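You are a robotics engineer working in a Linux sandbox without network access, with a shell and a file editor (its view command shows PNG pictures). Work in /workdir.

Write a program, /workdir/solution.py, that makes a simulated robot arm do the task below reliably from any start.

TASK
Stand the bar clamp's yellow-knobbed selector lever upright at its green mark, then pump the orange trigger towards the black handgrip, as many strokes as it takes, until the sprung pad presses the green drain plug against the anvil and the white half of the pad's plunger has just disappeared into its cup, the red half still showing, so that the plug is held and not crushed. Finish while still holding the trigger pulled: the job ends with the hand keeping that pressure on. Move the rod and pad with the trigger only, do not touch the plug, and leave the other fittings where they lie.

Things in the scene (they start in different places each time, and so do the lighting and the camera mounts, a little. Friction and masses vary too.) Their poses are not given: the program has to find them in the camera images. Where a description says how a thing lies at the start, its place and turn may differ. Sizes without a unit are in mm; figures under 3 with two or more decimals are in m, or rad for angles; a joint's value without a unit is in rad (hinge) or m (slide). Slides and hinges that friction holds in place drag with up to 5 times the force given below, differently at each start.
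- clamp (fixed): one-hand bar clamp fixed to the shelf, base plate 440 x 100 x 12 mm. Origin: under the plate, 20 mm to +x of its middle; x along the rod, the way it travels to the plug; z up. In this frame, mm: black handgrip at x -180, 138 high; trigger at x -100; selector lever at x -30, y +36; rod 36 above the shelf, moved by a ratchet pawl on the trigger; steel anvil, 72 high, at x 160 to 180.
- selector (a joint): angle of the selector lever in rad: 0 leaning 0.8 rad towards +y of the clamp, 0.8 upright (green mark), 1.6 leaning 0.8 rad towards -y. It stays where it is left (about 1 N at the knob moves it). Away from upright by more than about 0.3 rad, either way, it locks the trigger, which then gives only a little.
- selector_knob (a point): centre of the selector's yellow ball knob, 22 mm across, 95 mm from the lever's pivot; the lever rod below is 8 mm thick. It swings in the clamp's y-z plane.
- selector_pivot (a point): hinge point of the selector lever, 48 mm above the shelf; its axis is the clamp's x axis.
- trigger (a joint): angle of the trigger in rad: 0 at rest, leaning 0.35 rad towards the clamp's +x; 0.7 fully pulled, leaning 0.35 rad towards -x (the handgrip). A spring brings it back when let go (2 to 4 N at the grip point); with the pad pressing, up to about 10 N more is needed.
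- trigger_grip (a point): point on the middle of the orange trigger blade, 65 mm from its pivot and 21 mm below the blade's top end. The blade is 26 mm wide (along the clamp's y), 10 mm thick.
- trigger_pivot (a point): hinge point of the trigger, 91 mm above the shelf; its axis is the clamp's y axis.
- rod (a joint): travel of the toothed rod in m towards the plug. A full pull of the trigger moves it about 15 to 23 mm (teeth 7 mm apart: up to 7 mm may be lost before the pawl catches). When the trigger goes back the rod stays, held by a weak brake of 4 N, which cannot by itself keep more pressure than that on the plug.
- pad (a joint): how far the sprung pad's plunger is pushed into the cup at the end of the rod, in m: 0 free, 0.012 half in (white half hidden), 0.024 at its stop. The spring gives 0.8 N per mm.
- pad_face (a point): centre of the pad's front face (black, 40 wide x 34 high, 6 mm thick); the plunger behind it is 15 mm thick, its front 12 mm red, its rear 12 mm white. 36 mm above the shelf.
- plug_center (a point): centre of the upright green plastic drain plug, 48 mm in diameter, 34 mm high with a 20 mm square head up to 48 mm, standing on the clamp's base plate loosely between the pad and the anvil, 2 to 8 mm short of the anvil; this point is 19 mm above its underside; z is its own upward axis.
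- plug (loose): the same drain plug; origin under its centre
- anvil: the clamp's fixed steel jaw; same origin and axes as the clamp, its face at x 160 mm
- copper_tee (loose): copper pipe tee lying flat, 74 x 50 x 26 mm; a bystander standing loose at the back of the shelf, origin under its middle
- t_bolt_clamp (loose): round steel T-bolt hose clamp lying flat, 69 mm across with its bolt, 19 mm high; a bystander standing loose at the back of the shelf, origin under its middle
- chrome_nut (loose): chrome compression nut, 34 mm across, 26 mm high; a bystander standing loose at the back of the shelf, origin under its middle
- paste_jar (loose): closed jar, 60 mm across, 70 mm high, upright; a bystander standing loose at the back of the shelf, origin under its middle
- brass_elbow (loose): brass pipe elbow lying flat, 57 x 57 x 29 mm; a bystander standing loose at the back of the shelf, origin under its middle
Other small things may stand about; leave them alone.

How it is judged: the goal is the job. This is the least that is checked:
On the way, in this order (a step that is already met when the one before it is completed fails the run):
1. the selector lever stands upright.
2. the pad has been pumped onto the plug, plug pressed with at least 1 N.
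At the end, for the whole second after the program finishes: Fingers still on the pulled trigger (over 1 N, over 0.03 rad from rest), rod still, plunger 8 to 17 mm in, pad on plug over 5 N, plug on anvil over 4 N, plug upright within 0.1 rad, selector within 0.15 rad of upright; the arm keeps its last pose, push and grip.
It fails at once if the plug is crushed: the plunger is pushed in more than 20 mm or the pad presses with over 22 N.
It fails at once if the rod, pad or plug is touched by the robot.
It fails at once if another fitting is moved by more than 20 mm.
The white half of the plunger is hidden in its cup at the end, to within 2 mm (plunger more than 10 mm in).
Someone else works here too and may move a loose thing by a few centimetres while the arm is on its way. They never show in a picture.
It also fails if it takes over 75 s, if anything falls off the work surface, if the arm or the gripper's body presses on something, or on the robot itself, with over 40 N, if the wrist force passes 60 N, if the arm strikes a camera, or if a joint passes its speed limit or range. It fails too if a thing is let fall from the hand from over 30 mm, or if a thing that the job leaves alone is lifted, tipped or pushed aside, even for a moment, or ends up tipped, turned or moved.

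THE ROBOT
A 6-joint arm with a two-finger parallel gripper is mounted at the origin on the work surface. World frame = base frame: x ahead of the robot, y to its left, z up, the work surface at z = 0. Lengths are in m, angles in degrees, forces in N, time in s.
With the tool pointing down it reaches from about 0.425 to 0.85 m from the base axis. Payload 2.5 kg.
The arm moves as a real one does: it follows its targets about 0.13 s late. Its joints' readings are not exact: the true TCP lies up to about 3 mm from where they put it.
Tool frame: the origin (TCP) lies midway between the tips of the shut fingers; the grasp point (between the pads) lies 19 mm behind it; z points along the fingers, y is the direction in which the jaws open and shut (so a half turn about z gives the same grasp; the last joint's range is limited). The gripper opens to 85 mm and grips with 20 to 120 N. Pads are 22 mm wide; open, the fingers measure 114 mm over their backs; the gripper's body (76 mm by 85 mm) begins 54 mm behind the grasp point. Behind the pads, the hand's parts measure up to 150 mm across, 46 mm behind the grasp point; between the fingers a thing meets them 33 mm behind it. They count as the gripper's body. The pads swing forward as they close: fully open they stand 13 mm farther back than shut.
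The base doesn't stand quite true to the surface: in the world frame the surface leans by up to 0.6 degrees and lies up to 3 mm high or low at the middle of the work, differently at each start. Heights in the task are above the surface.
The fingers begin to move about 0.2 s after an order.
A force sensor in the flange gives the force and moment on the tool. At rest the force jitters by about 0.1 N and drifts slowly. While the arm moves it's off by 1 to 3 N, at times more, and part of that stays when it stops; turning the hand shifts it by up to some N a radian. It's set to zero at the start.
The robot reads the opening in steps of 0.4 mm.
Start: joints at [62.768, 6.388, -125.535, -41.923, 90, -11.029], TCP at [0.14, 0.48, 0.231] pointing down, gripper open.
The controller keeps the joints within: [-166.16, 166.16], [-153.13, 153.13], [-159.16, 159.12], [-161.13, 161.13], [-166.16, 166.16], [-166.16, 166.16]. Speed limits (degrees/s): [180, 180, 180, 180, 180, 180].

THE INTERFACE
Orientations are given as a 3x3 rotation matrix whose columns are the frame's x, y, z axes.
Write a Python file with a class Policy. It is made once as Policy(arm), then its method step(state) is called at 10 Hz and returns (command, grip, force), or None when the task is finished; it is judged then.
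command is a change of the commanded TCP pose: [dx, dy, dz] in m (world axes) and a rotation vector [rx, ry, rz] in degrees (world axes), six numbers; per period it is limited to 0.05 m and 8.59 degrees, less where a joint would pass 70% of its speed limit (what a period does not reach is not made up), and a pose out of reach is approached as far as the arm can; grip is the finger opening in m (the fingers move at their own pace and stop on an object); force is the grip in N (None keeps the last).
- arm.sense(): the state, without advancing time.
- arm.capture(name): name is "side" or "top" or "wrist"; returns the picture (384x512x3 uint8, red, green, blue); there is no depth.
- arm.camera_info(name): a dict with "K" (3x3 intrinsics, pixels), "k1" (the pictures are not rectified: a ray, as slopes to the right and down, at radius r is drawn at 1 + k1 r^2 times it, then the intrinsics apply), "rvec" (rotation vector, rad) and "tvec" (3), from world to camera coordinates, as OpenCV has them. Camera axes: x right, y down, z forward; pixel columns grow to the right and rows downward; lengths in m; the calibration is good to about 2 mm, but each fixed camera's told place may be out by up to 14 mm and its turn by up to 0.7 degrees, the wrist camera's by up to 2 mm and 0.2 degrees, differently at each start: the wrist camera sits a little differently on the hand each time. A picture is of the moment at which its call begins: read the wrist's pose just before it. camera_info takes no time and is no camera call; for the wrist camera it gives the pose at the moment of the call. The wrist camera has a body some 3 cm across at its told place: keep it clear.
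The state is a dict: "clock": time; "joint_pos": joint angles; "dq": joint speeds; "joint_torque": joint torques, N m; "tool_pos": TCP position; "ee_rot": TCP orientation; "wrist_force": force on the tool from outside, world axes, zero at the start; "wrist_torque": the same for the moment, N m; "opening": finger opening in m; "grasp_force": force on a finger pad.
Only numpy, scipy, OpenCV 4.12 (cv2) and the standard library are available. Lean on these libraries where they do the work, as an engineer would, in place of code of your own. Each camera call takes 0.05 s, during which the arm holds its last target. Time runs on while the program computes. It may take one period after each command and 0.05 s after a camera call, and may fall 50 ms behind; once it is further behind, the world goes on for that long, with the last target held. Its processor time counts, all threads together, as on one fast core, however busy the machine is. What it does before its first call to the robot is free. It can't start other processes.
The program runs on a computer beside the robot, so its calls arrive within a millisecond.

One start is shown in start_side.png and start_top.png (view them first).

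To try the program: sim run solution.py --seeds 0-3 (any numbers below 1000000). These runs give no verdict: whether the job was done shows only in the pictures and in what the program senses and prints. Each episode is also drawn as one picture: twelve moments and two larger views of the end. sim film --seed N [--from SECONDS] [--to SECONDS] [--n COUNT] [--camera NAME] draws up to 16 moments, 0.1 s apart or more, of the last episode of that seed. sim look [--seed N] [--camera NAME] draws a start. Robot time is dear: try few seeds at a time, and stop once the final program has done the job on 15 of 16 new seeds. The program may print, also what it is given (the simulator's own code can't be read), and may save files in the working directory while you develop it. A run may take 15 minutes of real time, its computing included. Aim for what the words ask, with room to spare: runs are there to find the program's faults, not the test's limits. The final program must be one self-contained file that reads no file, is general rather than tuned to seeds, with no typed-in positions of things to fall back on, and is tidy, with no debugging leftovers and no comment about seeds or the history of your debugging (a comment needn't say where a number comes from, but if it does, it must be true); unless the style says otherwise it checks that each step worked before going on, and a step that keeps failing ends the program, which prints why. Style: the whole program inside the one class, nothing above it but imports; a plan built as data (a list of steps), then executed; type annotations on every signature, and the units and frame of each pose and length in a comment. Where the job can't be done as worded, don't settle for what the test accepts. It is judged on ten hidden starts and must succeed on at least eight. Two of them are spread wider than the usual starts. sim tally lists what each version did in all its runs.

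View /workdir/start_side.png

View /workdir/start_top.png

```bash
cd /workdir; ls -la; sim --help; sim run --help; sim look --help; sim film --help; nproc; python3 -c "import cv2,scipy,numpy;print(cv2.__version__,scipy.__version__,numpy.__version__)"; pip list 2>/dev/null
```

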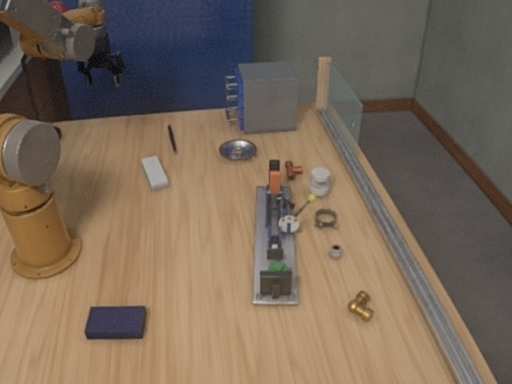

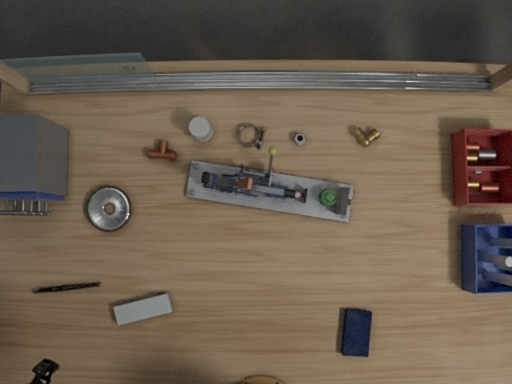

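```text
total 504
drwxr-xr-x  3 agent agent   4096 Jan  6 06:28 .
drwxr-xr-x 23 root  root    4096 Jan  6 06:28 ..
drwxr-xr-x  2 agent agent   4096 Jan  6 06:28 pics
-rw-r--r--  1 agent agent 259348 Jan  1  1970 start_side.png
-rw-r--r--  1 agent agent 241367 Jan  1  1970 start_top.png
usage: sim [-h] {run,look,film,tally} ...

positional arguments:
  {run,look,film,tally}

options:
  -h, --help            show this help message and exit
usage: sim run [-h] [--seeds SEEDS] [--film] program

positional arguments:
  program

options:
  -h, --help     show this help message and exit
  --seeds SEEDS
  --film
usage: sim look [-h] [--seed SEED] [--camera CAMERA]

options:
  -h, --help       show this help message and exit
  --seed SEED
  --camera CAMERA
usage: sim film [-h] [--seed SEED] [--from START] [--to STOP] [--n N]
                [--camera CAMERA]

options:
  -h, --help       show this help message and exit
  --seed SEED
  --from START
  --to STOP
  --n N
  --camera CAMERA
4
4.12.0 1.16.1 2.3.5
```

```bash
cd /workdir; for s in 1 2 3 4 5 6; do sim look --seed $s --camera top; sim look --seed $s --camera side; done; sim look --seed 1 --camera wrist; ls -la pics; sim tally
```

```text
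picture: /workdir/pics/look_1.png
picture: /workdir/pics/look_2.png
picture: /workdir/pics/look_3.png
picture: /workdir/pics/look_4.png
picture: /workdir/pics/look_5.png
picture: /workdir/pics/look_6.png
picture: /workdir/pics/look_7.png
picture: /workdir/pics/look_8.png
picture: /workdir/pics/look_9.png
picture: /workdir/pics/look_10.png
picture: /workdir/pics/look_11.png
picture: /workdir/pics/look_12.png
picture: /workdir/pics/look_13.png
total 3348
drwxr-xr-x 2 agent agent   4096 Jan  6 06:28 .
drwxr-xr-x 3 agent agent   4096 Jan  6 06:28 ..
-rw-r--r-- 1 agent agent 246104 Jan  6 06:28 look_1.png
-rw-r--r-- 1 agent agent 281337 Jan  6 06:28 look_10.png
-rw-r--r-- 1 agent agent 241999 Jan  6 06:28 look_11.png
-rw-r--r-- 1 agent agent 273523 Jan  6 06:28 look_12.png
-rw-r--r-- 1 agent agent 256840 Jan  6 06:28 look_13.png
-rw-r--r-- 1 agent agent 279175 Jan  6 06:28 look_2.png
-rw-r--r-- 1 agent agent 244756 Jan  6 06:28 look_3.png
-rw-r--r-- 1 agent agent 282222 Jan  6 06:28 look_4.png
-rw-r--r-- 1 agent agent 246778 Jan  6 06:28 look_5.png
-rw-r--r-- 1 agent agent 284029 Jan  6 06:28 look_6.png
-rw-r--r-- 1 agent agent 244882 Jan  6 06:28 look_7.png
-rw-r--r-- 1 agent agent 266326 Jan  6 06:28 look_8.png
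-rw-r--r-- 1 agent agent 245428 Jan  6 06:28 look_9.png
no runs yet
```

```bash
cd /workdir; python3 -c "
import cv2,numpy as np
I=[cv2.imread(f'pics/look_{i}.png') for i in range(1,14)]
print(I[0].shape)
cv2.imwrite('m.png',np.vstack([np.hstack([I[0],I[2],I[4]]),np.hstack([I[6],I[8],I[10]]),np.hstack([I[1],I[3],I[5]]),np.hstack([I[7],I[9],I[12]])]))"
```

View /workdir/m.png

```text
(384, 512, 3)
```

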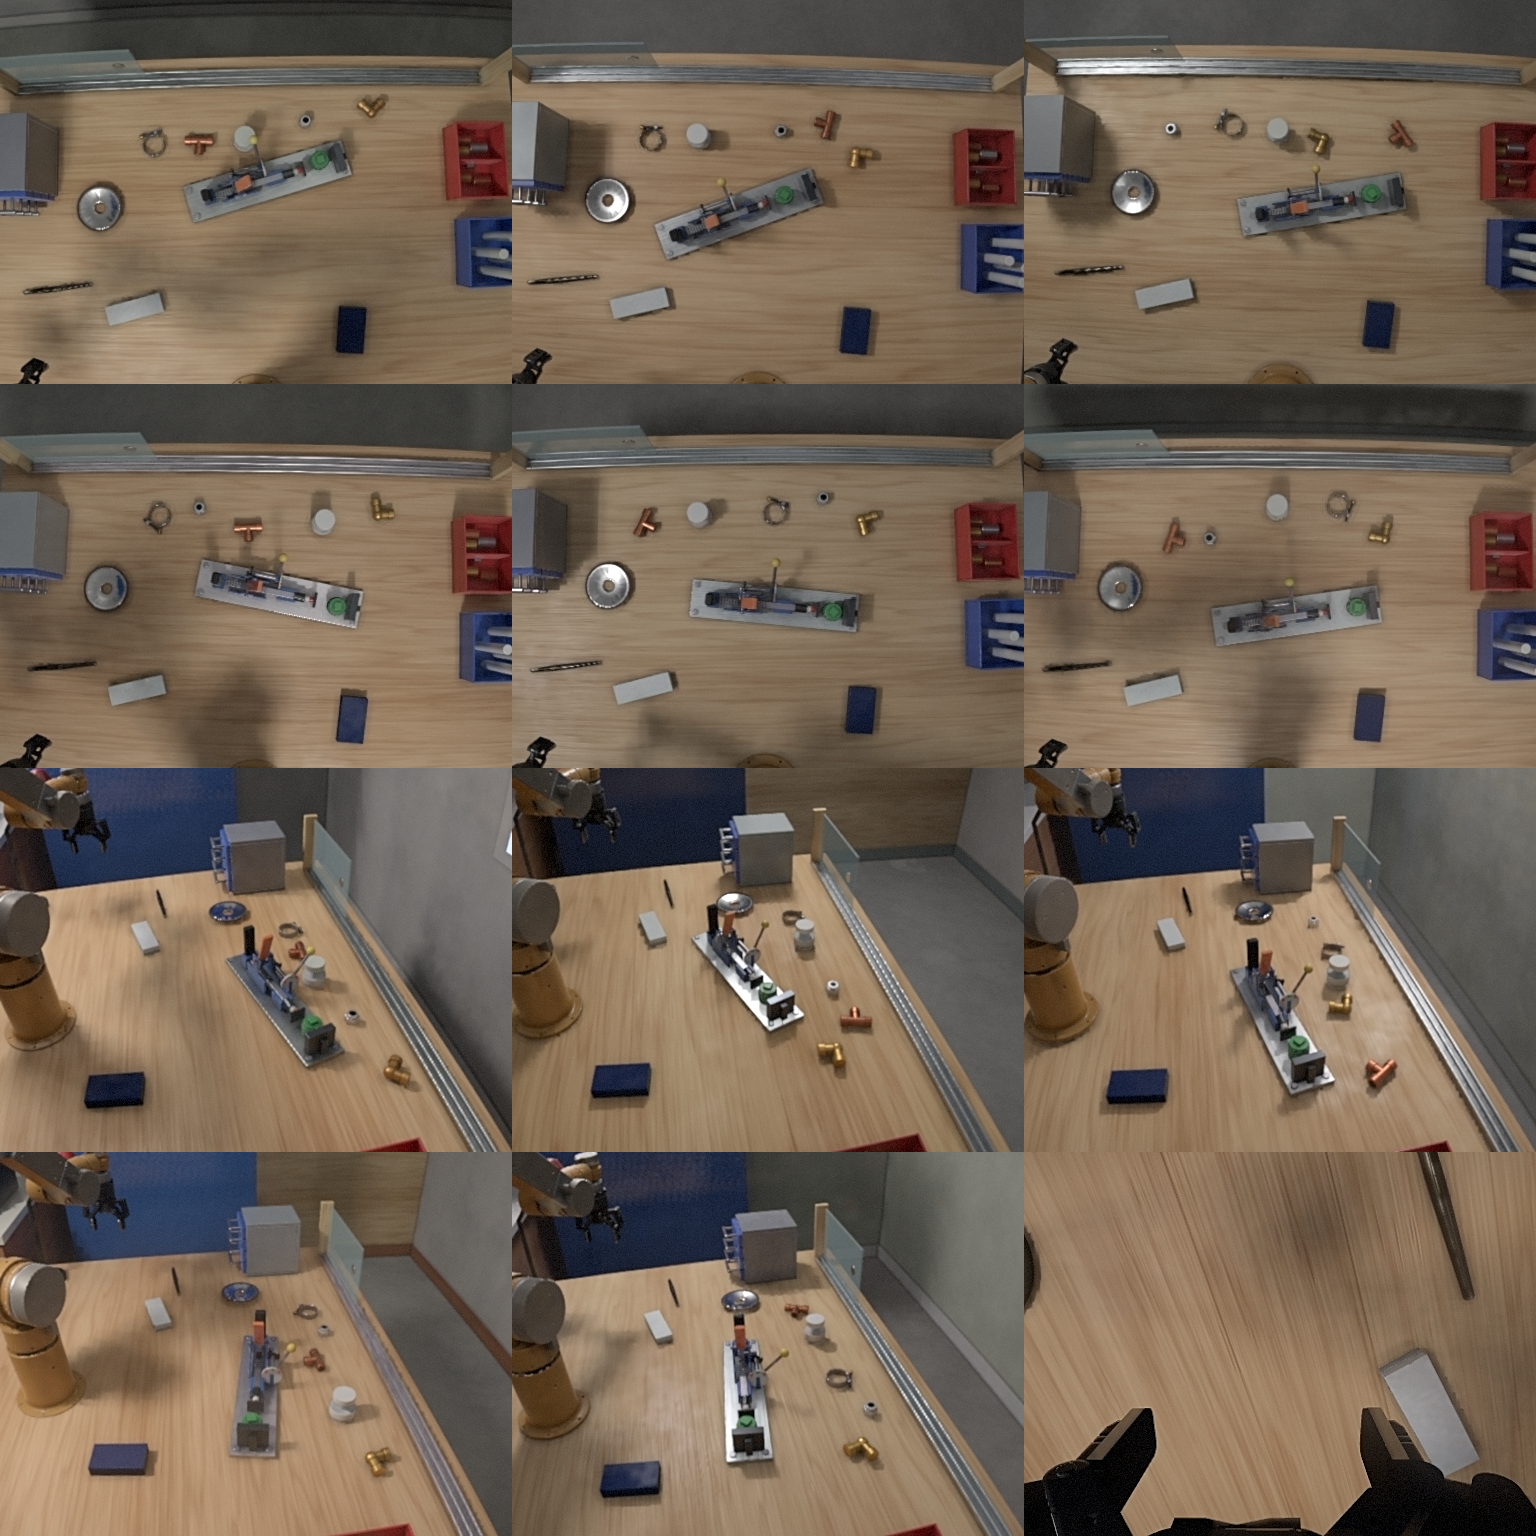

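```bash
cd /workdir; mkdir -p d; cat > p0.py <<'E'
import numpy as np, cv2, pickle
class Policy:
    def __init__(s, arm):
        s.arm=arm
        np.set_printoptions(precision=4,suppress=True)
        st=arm.sense(); print(st)
        for n in ("top","side","wrist"):
            c=arm.camera_info(n); print(n,c)
            R=cv2.Rodrigues(np.array(c['rvec'],float))[0]; p=-R.T@np.array(c['tvec']); print(p,R.T)
            if n=='wrist':
                E=np.array(st['ee_rot']); print('in tool',E.T@(p-st['tool_pos']),E.T@R.T)
    def step(s,st): return None
E
sim run p0.py --seeds 1
```

```text
seed 1: ran (1.3 s)
  peaks (forces smoothed over 0.04 s; joint_speed as a share of its limit): {'wrist_N': 0.03, 'joint_speed': 0.0}
  printed:
    {'clock': 0.0, 'joint_pos': array([  62.7713,    6.672 , -125.5395,  -41.6637,   90.002 ,  -11.0292]), 'dq': array([-0.0194,  0.0128, -0.0252,  0.0009,  0.0929,  0.0635]), 'joint_torque': array([ -0.333 , -25.7259,  22.3627,  -5.8328,   0.0093,   0.0168]), 'tool_pos': array([0.1388, 0.4788, 0.2278]), 'ee_rot': array([[ 0.279 ,  0.9603, -0.0044],
           [ 0.9603, -0.279 , -0.0085],
           [-0.0094, -0.0019, -1.    ]]), 'wrist_force': array([0., 0., 0.]), 'wrist_torque': array([0.0143, 0.0095, 0.0054]), 'grasp_force': 0.0, 'opening': 0.08532000000000001}
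    top {'K': array([[479.915 ,   0.    , 254.7746],
           [  0.    , 479.915 , 191.5838],
           [  0.    ,   0.    ,   1.    ]]), 'k1': -0.1559818065626962, 'rvec': array([ 2.1638, -2.2085,  0.0651]), 'tvec': array([0.0201, 0.5606, 1.2352])}
    [0.4801 0.0033 1.2688] [[-0.0203 -0.9977  0.0645]
     [-0.9998  0.0206  0.0043]
     [-0.0056 -0.0644 -0.9979]]
    side {'K': array([[469.9835,   0.    , 258.4434],
           [  0.    , 469.9835, 190.2436],
           [  0.    ,   0.    ,   1.    ]]), 'k1': -0.17306863890825666, 'rvec': array([ 2.205 , -0.237 ,  0.0726]), 'tvec': array([-0.5535,  0.1627,  1.1343])}
    [ 0.4101 -0.9057  0.7943] [[ 0.98   -0.1441  0.1373]
     [-0.1963 -0.5853  0.7867]
     [-0.033  -0.7979 -0.6019]]
    wrist {'K': array([[351.6667,   0.    , 262.7245],
           [  0.    , 351.6667, 191.7794],
           [  0.    ,   0.    ,   1.    ]]), 'k1': -0.01601456492844289, 'rvec': array([-2.8103,  0.4003,  0.0649]), 'tvec': array([-0.009 ,  0.4366,  0.5256])}
    [0.17   0.5489 0.3699] [[ 0.9601 -0.2659 -0.0862]
     [-0.2795 -0.9158 -0.2882]
     [-0.0023  0.3008 -0.9537]]
    in tool [ 0.0747  0.0102 -0.1428] [[-0.0006 -0.9565 -0.2919]
     [ 1.     -0.0004 -0.0006]
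     [ 0.0004 -0.2919  0.9565]]
1 run
```

```bash
cd /workdir; python3 -c "
import cv2,numpy as np
I=[cv2.imread(f'pics/look_{i}.png') for i in (1,3,7,11)]
T=[cv2.resize(i[90:270,130:400],None,fx=3,fy=3,interpolation=cv2.INTER_CUBIC) for i in I]
cv2.imwrite('m.png',np.vstack([np.hstack(T[:2]),np.hstack(T[2:])]))
for k in range(1,13,2):
  im=cv2.imread(f'pics/look_{k}.png');h=cv2.cvtColor(im,cv2.COLOR_BGR2HSV)
  print(k,'wood',h[300,250],h[250,400])
  for n,lo,hi in (('o',(3,130,90),(14,255,255)),('g',(45,70,40),(85,255,255)),('y',(22,110,90),(38,255,255))):
    m=cv2.inRange(h,lo,hi);N,L,S,C=cv2.connectedComponentsWithStats(m)
    print('  ',n,[(C[i].round().tolist(),int(S[i,4]),np.median(h[L==i],0).tolist()) for i in range(1,N) if S[i,4]>15])
"
```

View /workdir/m.png

```text
1 wood [ 17  83 132] [ 17  90 113]
   o [([459.0, 160.0], 1269, [3.0, 161.0, 119.0]), ([198.0, 142.0], 128, [10.0, 142.0, 104.0]), ([467.0, 139.0], 19, [7.0, 137.0, 98.0]), ([243.0, 183.0], 55, [9.0, 137.0, 151.0]), ([481.0, 180.0], 28, [6.0, 148.0, 94.5])]
   g [([319.0, 160.0], 246, [65.0, 88.0, 99.0])]
   y []
3 wood [ 16  83 141] [ 15  88 130]
   o [([316.0, 123.0], 55, [9.0, 137.0, 97.0]), ([447.0, 166.0], 855, [3.0, 161.0, 108.0]), ([502.0, 142.0], 19, [4.0, 140.0, 95.0]), ([201.0, 220.0], 20, [10.0, 132.5, 143.0])]
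   g [([272.0, 195.0], 228, [66.0, 96.0, 86.0])]
   y [([210.0, 182.0], 17, [22.0, 117.0, 144.0])]
5 wood [ 16  95 123] [ 17  87 126]
   o [([463.0, 162.0], 1015, [3.0, 159.0, 112.0]), ([274.0, 207.0], 82, [10.0, 147.0, 132.0])]
   g [([347.0, 194.0], 264, [65.0, 101.0, 93.0])]
   y []
7 wood [15 94 95] [ 16  81 157]
   o [([462.0, 168.0], 1190, [5.0, 154.0, 109.0]), ([249.0, 141.0], 54, [10.0, 142.0, 110.0]), ([241.0, 147.0], 25, [11.0, 147.0, 105.0]), ([257.0, 146.0], 17, [11.0, 154.0, 96.0]), ([247.0, 152.0], 16, [10.0, 139.0, 96.0])]
   g [([336.0, 221.0], 221, [65.0, 87.0, 104.0])]
   y [([283.0, 172.0], 17, [22.0, 114.0, 158.0])]
9 wood [ 15  86 130] [ 16  79 126]
   o [([449.0, 161.0], 546, [3.0, 159.0, 108.0]), ([131.0, 135.0], 30, [10.0, 136.5, 101.0]), ([504.0, 136.0], 18, [3.0, 143.0, 98.0]), ([457.0, 148.0], 22, [3.0, 147.0, 113.5]), ([506.0, 157.0], 17, [3.0, 135.0, 100.0]), ([506.0, 179.0], 18, [3.0, 132.5, 109.0]), ([237.0, 219.0], 61, [8.0, 141.0, 142.0])]
   g [([320.0, 227.0], 264, [66.0, 96.0, 93.0])]
   y []
11 wood [ 15  78 102] [ 15  81 151]
   o [([454.0, 167.0], 1159, [4.0, 146.0, 116.0]), ([474.0, 129.0], 18, [3.0, 132.5, 113.0]), ([507.0, 151.0], 67, [4.0, 140.0, 110.0]), ([144.0, 154.0], 45, [11.0, 134.0, 97.0]), ([509.0, 192.0], 44, [4.0, 140.5, 108.0])]
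   g [([333.0, 223.0], 90, [62.0, 73.5, 105.0])]
   y []
```

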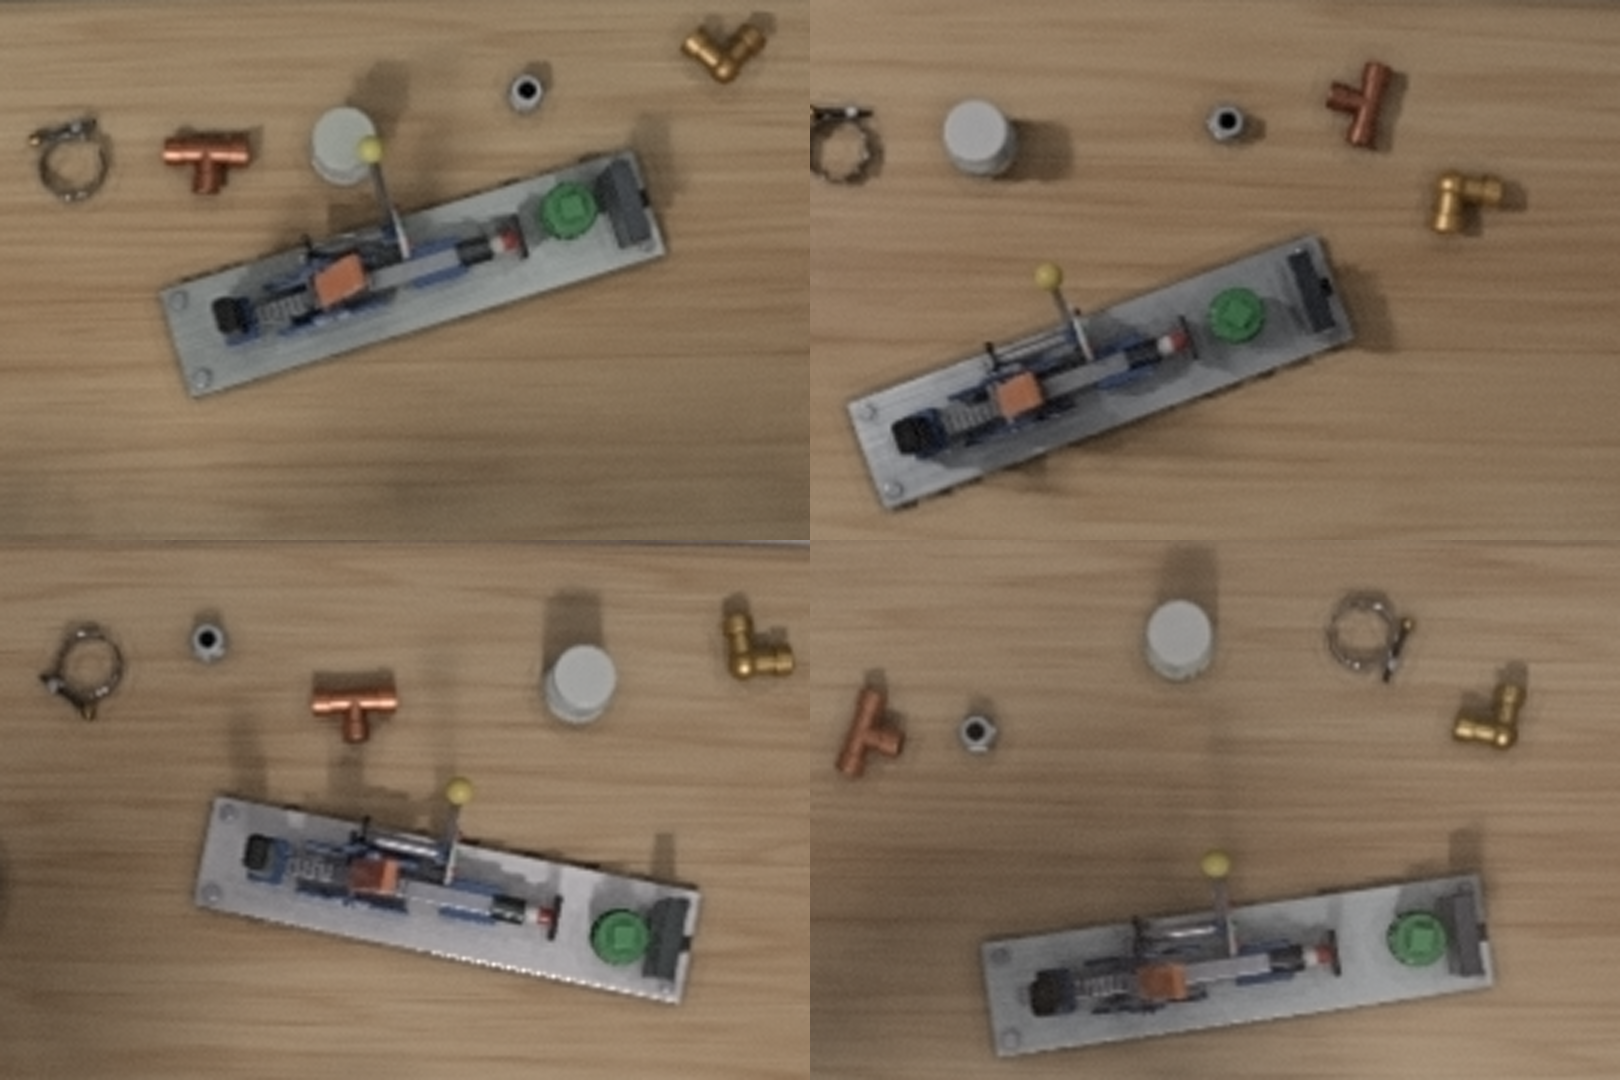

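```bash
cd /workdir; cat > p1.py <<'E'
import numpy as np, cv2, pickle, time
from scipy.spatial.transform import Rotation as Rot
class Policy:
    def __init__(s, arm):
        s.arm=arm; np.set_printoptions(precision=4,suppress=True)
        s.st=arm.sense(); s.p=np.array(s.st['tool_pos']); s.R=Rot.from_matrix(s.st['ee_rot']); s.grip=0.085
        s.log=[]; s.g=s.run()
    def shot(s,n,tag):
        c=s.arm.camera_info(n); st=s.arm.sense(); im=s.arm.capture(n); s.log.append((tag,n,c,st,im)); return c,im
    def proj(s,c,P):
        return cv2.projectPoints(np.asarray(P,float).reshape(-1,3),np.array(c['rvec']),np.array(c['tvec']),np.array(c['K']),np.array([c['k1'],0,0,0]))[0].reshape(-1,2)
    def coarse(s):
        c,im=s.shot('top','top')
        xs=np.arange(0.25,0.95,0.005); ys=np.arange(-0.5,0.5,0.005)
        X,Y=np.meshgrid(xs,ys); uv=s.proj(c,np.stack([X,Y,X*0+0.012],-1)).reshape(*X.shape,2).astype(np.float32)
        o=cv2.remap(im,uv[...,0],uv[...,1],cv2.INTER_LINEAR).astype(np.float32)
        w=np.clip((o[...,0]-o[...,2])/(o.max(-1)+10)/0.25,0,1)
        g=((o[...,1]-np.maximum(o[...,0],o[...,2]))/(o[...,1]+10)>0.12)
        best=None; k=np.arange(-52,53)*0.005; A,B=np.meshgrid(k,k)
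        for yaw in np.radians(np.arange(-180,0,3)):
            a=np.abs(A*np.cos(yaw)+B*np.sin(yaw)); b=np.abs(-A*np.sin(yaw)+B*np.cos(yaw))
            i=(a<.22)&(b<.05); r=(a<.24)&(b<.07)&~i
            sc=cv2.filter2D(w,-1,(r/r.sum()-i/i.sum()).astype(np.float32))
            _,m,_,l=cv2.minMaxLoc(sc)
            if best is None or m>best[0]: best=(m,yaw,xs[l[0]],ys[l[1]])
        m,yaw,x,y=best; print(best,X[g].mean(),Y[g].mean())
        s.C=Rot.from_euler('z',yaw); s.o=np.array([x,y,0])+s.C.apply([.02,0,0])
    def move(s,p,yaw,tilt,v=0.025):
        p=s.o+s.C.apply(p); R=s.C*Rot.from_euler('y',-tilt,degrees=True)*Rot.from_euler('z',yaw,degrees=True)*Rot.from_euler('x',180,degrees=True)
        p0,R0=s.p,s.R; rv=(R*R0.inv()).as_rotvec()
        n=int(max(np.linalg.norm(p-p0)/v,np.degrees(np.linalg.norm(rv))/5)*1.5)+1
        for i in range(1,n+1):
            t=i/n; t=t*t*(3-2*t); q=p0+(p-p0)*t; Q=Rot.from_rotvec(rv*t)*R0
            d=np.r_[q-s.p,(Q*s.R.inv()).as_rotvec(degrees=True)]; s.p,s.R=q,Q
            yield d
        for i in range(6):
            yield np.zeros(6)
        print(round(s.st['clock'],1),'err',(s.st['tool_pos']-p)*1000,(Rot.from_matrix(s.st['ee_rot'])*R.inv()).as_rotvec(degrees=True),s.st['joint_pos'].round(),s.st['wrist_force'])
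    def run(s):
        s.coarse()
        for tag,p,yaw,tilt,g in [('a',[0,-.0,.30],90,0,.085),('b',[-.09,0,.23],90,0,.085),('c',[.08,0,.23],90,0,.085),('d',[-.06,0,.21],90,5,.03),('e',[-.12,0,.21],90,15,.03),('f',[-.03,.04,.22],0,0,.045),('g',[-.03,-.06,.22],90,0,.085)]:
            s.grip=g
            yield from s.move(p,yaw,tilt)
            s.shot('wrist',tag); s.shot('side',tag)
        pickle.dump((s.o,s.C.as_matrix(),s.log),open('d/p1_%d.pkl'%(s.o[1]*1000),'wb'))
    def step(s,st):
        s.st=st; d=next(s.g,None)
        return None if d is None else (d,s.grip,20)
E
sim run p1.py --seeds 1; ls d; python3 -c "
import pickle,glob,cv2,numpy as np
o,C,L=pickle.load(open(glob.glob('d/p1*')[0],'rb'))
W=[cv2.resize(l[4][...,::-1],None,fx=1.5,fy=1.5,interpolation=cv2.INTER_CUBIC) for l in L if l[1]=='wrist']
W.append(cv2.resize(L[10][4][...,::-1],None,fx=1.5,fy=1.5))
cv2.imwrite('m.png',np.vstack([np.hstack(W[i:i+2]) for i in (0,2,4,6)]))"
```

View /workdir/m.png

```text
seed 1: ran (19.14 s, 0.09 s of it while the program computed)
  peaks (forces smoothed over 0.04 s; joint_speed as a share of its limit): {'wrist_N': 1.82, 'joint_speed': 0.29}
  printed:
    (0.8580846190452576, np.float64(-1.3089969389957472), np.float64(0.5900000000000003), np.float64(-0.024999999999999578)) 0.6420454545454549 -0.16363636363636336
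    4.9 err [0.6982 1.3843 3.4901] [ 0.035  -0.5454  0.0024] [ -13.   14. -100.  -25.   90.  -28.] [-4.745  -0.1922 -0.286 ]
    6.3 err [0.8843 1.1488 3.8349] [ 0.0402 -0.5829 -0.0242] [  -5.   17. -112.  -39.   90.  -20.] [-5.8178  0.0015 -0.0348]
    8.1 err [0.7437 1.5211 3.6391] [ 0.031  -0.5585  0.0139] [ -20.   24. -101.  -35.   90.  -35.] [-4.1612 -0.1653  0.5695]
    9.7 err [0.7854 1.0875 3.5143] [ 0.0364 -0.5485  0.0202] [  -6.   20. -114.  -46.   85.  -21.] [-4.7372  0.228   1.0579]
    10.8 err [0.8462 0.9032 3.6235] [ 0.0365 -0.5453  0.0901] [   4.   20. -117.  -51.   75.  -12.] [-4.5474  0.6281  0.9058]
    14.3 err [0.686  1.3657 3.3915] [-0.5467 -0.0239 -0.0022] [  -9.   25. -101.  -36.   89.   66.] [-7.7021  6.9513 -0.4615]
    17.7 err [0.769  1.3412 3.5853] [ 0.0332 -0.5578 -0.0022] [ -14.   12. -121.  -44.   90.  -29.] [-4.3413  0.1693 -0.1809]
seed 1 drawn, picture: /workdir/pics/film_2_1.png
1 run
p1_-44.pkl
```

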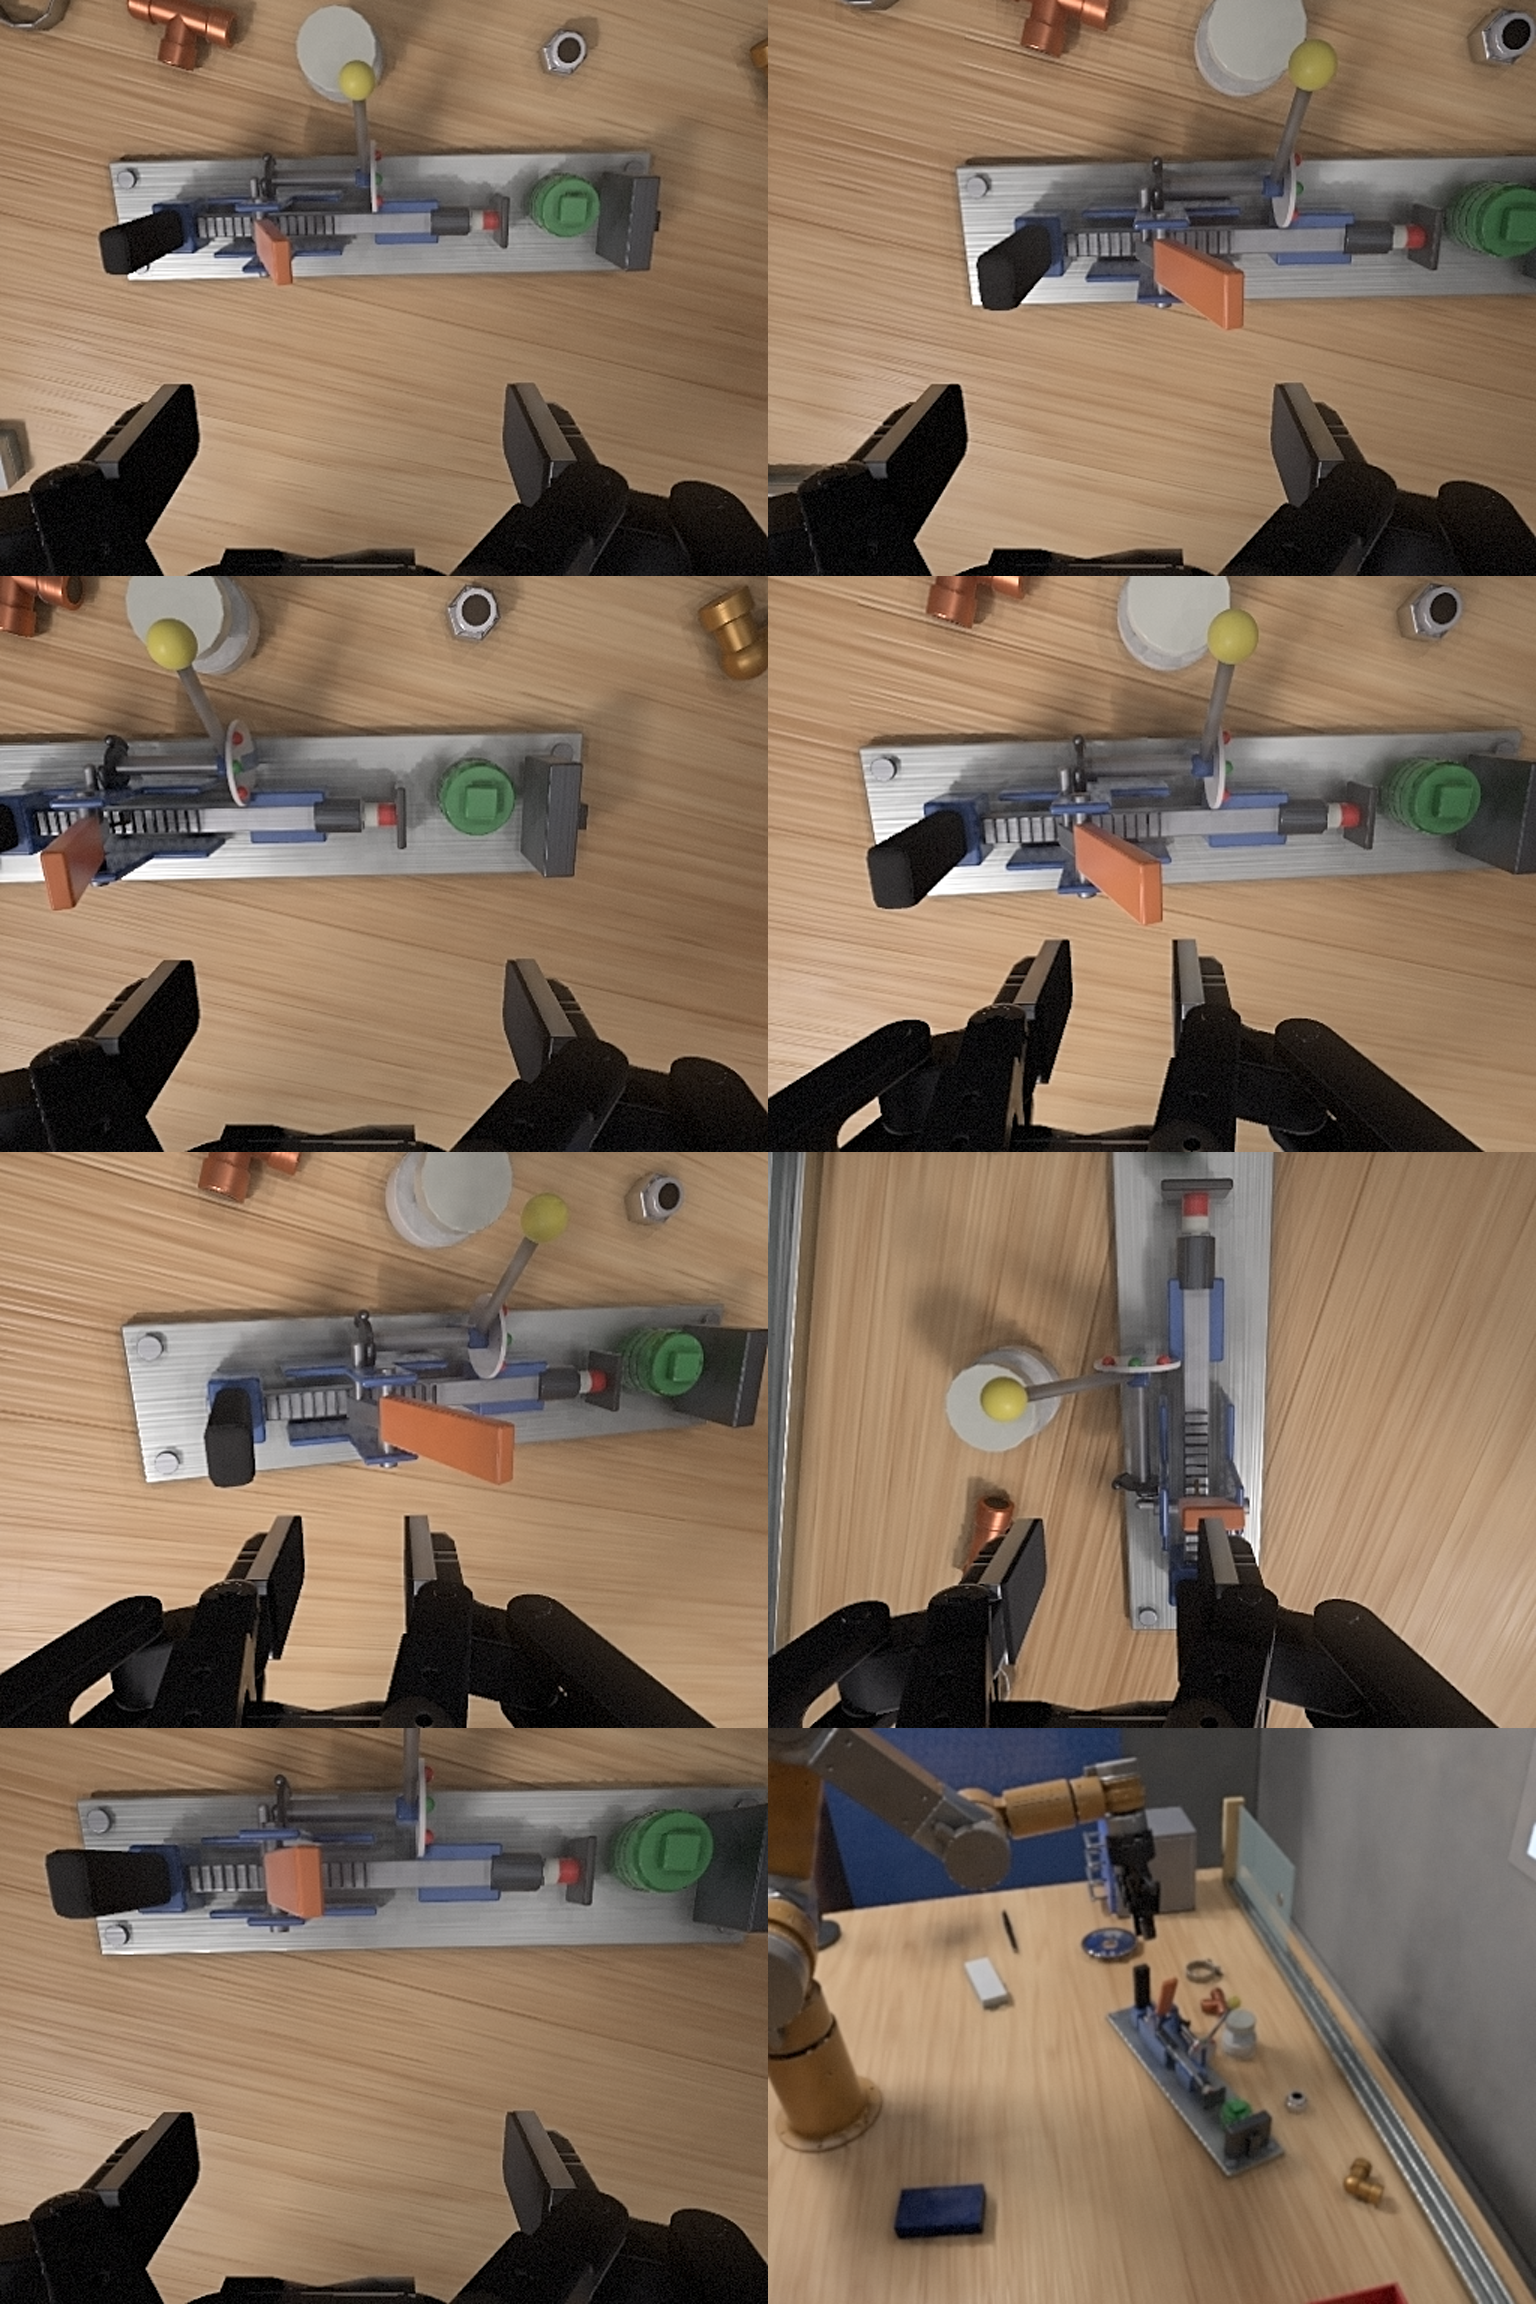

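```bash
cd /workdir; cat > off.py <<'E'
import pickle,glob,cv2,numpy as np
from scipy.optimize import least_squares
from scipy.spatial.transform import Rotation as Rot
from scipy.ndimage import gaussian_filter1d
np.set_printoptions(precision=4,suppress=True,linewidth=200)
o,C,L=pickle.load(open(glob.glob('d/p1*')[0],'rb'))
W={l[0]:l for l in L if l[1]=='wrist'}
def proj(c,P):
    P=np.asarray(P,float)
    return cv2.projectPoints(P.reshape(-1,3),np.array(c['rvec']),np.array(c['tvec']),np.array(c['K']),np.array([c['k1'],0,0,0]))[0].reshape(*P.shape[:-1],2)
def w(q,P):
    P=np.asarray(P,float); return Rot.from_euler('z',q[3]).apply(P.reshape(-1,3)).reshape(P.shape)+q[:3]
def samp(l,P):
    uv=proj(l[2],P).astype(np.float32); return cv2.remap(l[4].astype(np.float32),uv[...,0],uv[...,1],cv2.INTER_CUBIC)
def eye(c): return -cv2.Rodrigues(np.array(c['rvec']))[0].T@c['tvec']
def fit(l,q):
    xs=np.linspace(-.23,.19,40); ys=np.linspace(-.045,.045,16)
    P=np.array([(x,s*.05,.012) for s in(-1,1) for x in xs]+[(x,y,.012) for x in(-.24,.2) for y in ys])
    N=np.array([(0,s,0) for s in(-1,1) for x in xs]+[(s,0,0) for s in(-1,1) for y in ys],float)
    for r in (.03,.008,.004):
        t=np.arange(-r,r,.0005); S=w(q,P[:,None]+N[:,None]*t[None,:,None]); o=samp(l,S)
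        wd=(o[...,0]-o[...,2])/(o.sum(-1)+30); g=gaussian_filter1d(wd,3,axis=1,order=1,mode='nearest')
        E=S[np.arange(len(P)),g.argmax(1)]; e=eye(l[2])
        def res(q):
            X=e+(E-e)*((q[2]+.012-e[2])/(E[:,2]-e[2]))[:,None]
            return ((Rot.from_euler('z',-q[3]).apply(X-q[:3])-P)*N).sum(1)*1000
        q=least_squares(res,q,loss='cauchy',f_scale=1).x; print(q,(abs(res(q))<1.5).mean())
    return q
q0=np.r_[o,Rot.from_matrix(C).as_euler('zyx')[0]];print(q0)
fit(W['a'],q0); fit(W['b'],q0); q=fit(W['g'],q0);q=fit(W['a'],q0)
out=[]
for k in 'cdefg':
    l=W[k]; X,Y=np.meshgrid(np.arange(.0,.12,.00015),np.arange(.025,-.025,-.00015))
    out.append(samp(l,w(q,np.stack([X,Y,X*0+.036],-1))))
    print(k,Rot.from_euler('z',-q[3]).apply(eye(l[2])-q[:3]))
out.append(out[0]*0)
cv2.imwrite('m.png',np.vstack([np.hstack(out[i:i+2]) for i in (0,2,4)])[...,::-1].clip(0,255))
for k in 'ce':
    l=W[k]; e=Rot.from_euler('z',-q[3]).apply(eye(l[2])-q[:3]); r=e-[e[0],0,.036]; r/=np.linalg.norm(r)
    xs=np.arange(.03,.095,.001); print(k); print(np.c_[xs*1000,samp(l,w(q,(np.c_[xs,xs*0,xs*0+.036]+r*.0075)[None]))[0]].round().astype(int).T)
E
python3 off.py
```

View /workdir/m.png

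```text
[ 0.5952 -0.0443  0.     -1.309 ]
[ 0.6089 -0.0664 -0.0015 -1.2902] 0.7053571428571429
[ 0.609  -0.0671 -0.0025 -1.2904] 0.7767857142857143
[ 0.6089 -0.0662 -0.0013 -1.2904] 0.8660714285714286
[ 0.5986 -0.0304 -0.0048 -1.2913] 0.5625
[ 0.5981 -0.0296 -0.0055 -1.2898] 0.6607142857142857
[ 0.5987 -0.0315 -0.005  -1.2897] 0.6964285714285714
[ 0.6069 -0.0598 -0.0023 -1.2916] 0.6964285714285714
[ 0.6065 -0.0584 -0.0047 -1.2916] 0.8035714285714286
[ 0.6065 -0.0584 -0.0046 -1.2918] 0.8303571428571429
[ 0.6089 -0.0664 -0.0015 -1.2902] 0.7053571428571429
[ 0.609  -0.0671 -0.0025 -1.2904] 0.7767857142857143
[ 0.6089 -0.0662 -0.0013 -1.2904] 0.8660714285714286
c [0.0652 0.0656 0.3785]
d [-0.0868  0.0684  0.3587]
e [-0.1715  0.07    0.3561]
f [0.018  0.0232 0.3682]
g [-0.0457  0.0077  0.3684]
c
[[ 30  31  32  33  34  35  36  37  38  39  40  41  42  43  44  45  46  47  48  49  50  51  52  53  54  55  56  57  58  59  60  61  62  63  64  65  66  67  68  69  70  71  72  73  74  75  76  77  78
   79  80  81  82  83  84  85  86  87  88  89  90  91  92  93  94]
 [ 77  79  78  77  77  78  76  80  76  78  81  72  78 104 103 117 143 152 155 161 162 162 176 166 140 135 150 160 159 165 155 146 135 129 117  97 115  99  85  81  73  61  86 109 105 100 103 111 102
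   96 101 100 100  99 101 107 110 108 110 111 113 119 121 114 102]
 [ 77  79  78  77  77  78  76  79  75  77  81  70  76 102 101 115 141 150 152 158 158 154 160 136  92  71  74  78  76  83  76  71  66  67  65  59  89  85  77  77  70  60  86 108 104  99 102 110 101
   95 100  99  99  98 101 106 110 108 110 111 113 119 122 118 109]
 [ 80  82  81  80  80  81  79  82  78  80  83  72  76 101  98 111 136 144 146 152 152 149 155 131  89  69  73  77  75  82  75  70  65  66  64  58  88  84  76  75  68  58  84 106 102  98 101 109 100
   94  99  97  97  96  99 105 108 106 109 110 112 117 119 112 100]]
e
[[ 30  31  32  33  34  35  36  37  38  39  40  41  42  43  44  45  46  47  48  49  50  51  52  53  54  55  56  57  58  59  60  61  62  63  64  65  66  67  68  69  70  71  72  73  74  75  76  77  78
   79  80  81  82  83  84  85  86  87  88  89  90  91  92  93  94]
 [ 63  66  67  64  65  65  65  64  62  58  59  59  48  48 106 134 135 127 125 140 144 153 145 119 105 118 125 124 122 116 111 111 101  88  70  53  46  48  47  48  48  47  49  57  57  54  59  69  75
   61  60  66  70  76  56  50  58  61  60  61  40  44  66  59  57]
 [ 61  64  65  63  63  64  63  62  61  57  58  58  47  46 105 132 132 124 122 134 133 134 115  75  50  55  57  53  51  47  46  51  50  45  36  28  28  34  35  37  39  40  43  52  53  53  59  70  78
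   66  65  71  76  83  64  58  66  70  70  71  51  56  80  74  74]
 [ 63  66  67  64  65  65  65  65  63  59  59  59  47  46 103 129 129 120 117 129 129 130 111  73  48  53  55  51  50  46  44  50  48  43  34  26  26  32  33  35  37  38  42  51  51  49  54  65  72
   58  57  62  67  74  54  48  56  59  58  59  39  43  65  58  57]]
[ WARN:0@0.964] global loadsave.cpp:1063 imwrite_ Unsupported depth image for selected encoder is fallbacked to CV_8U.
```

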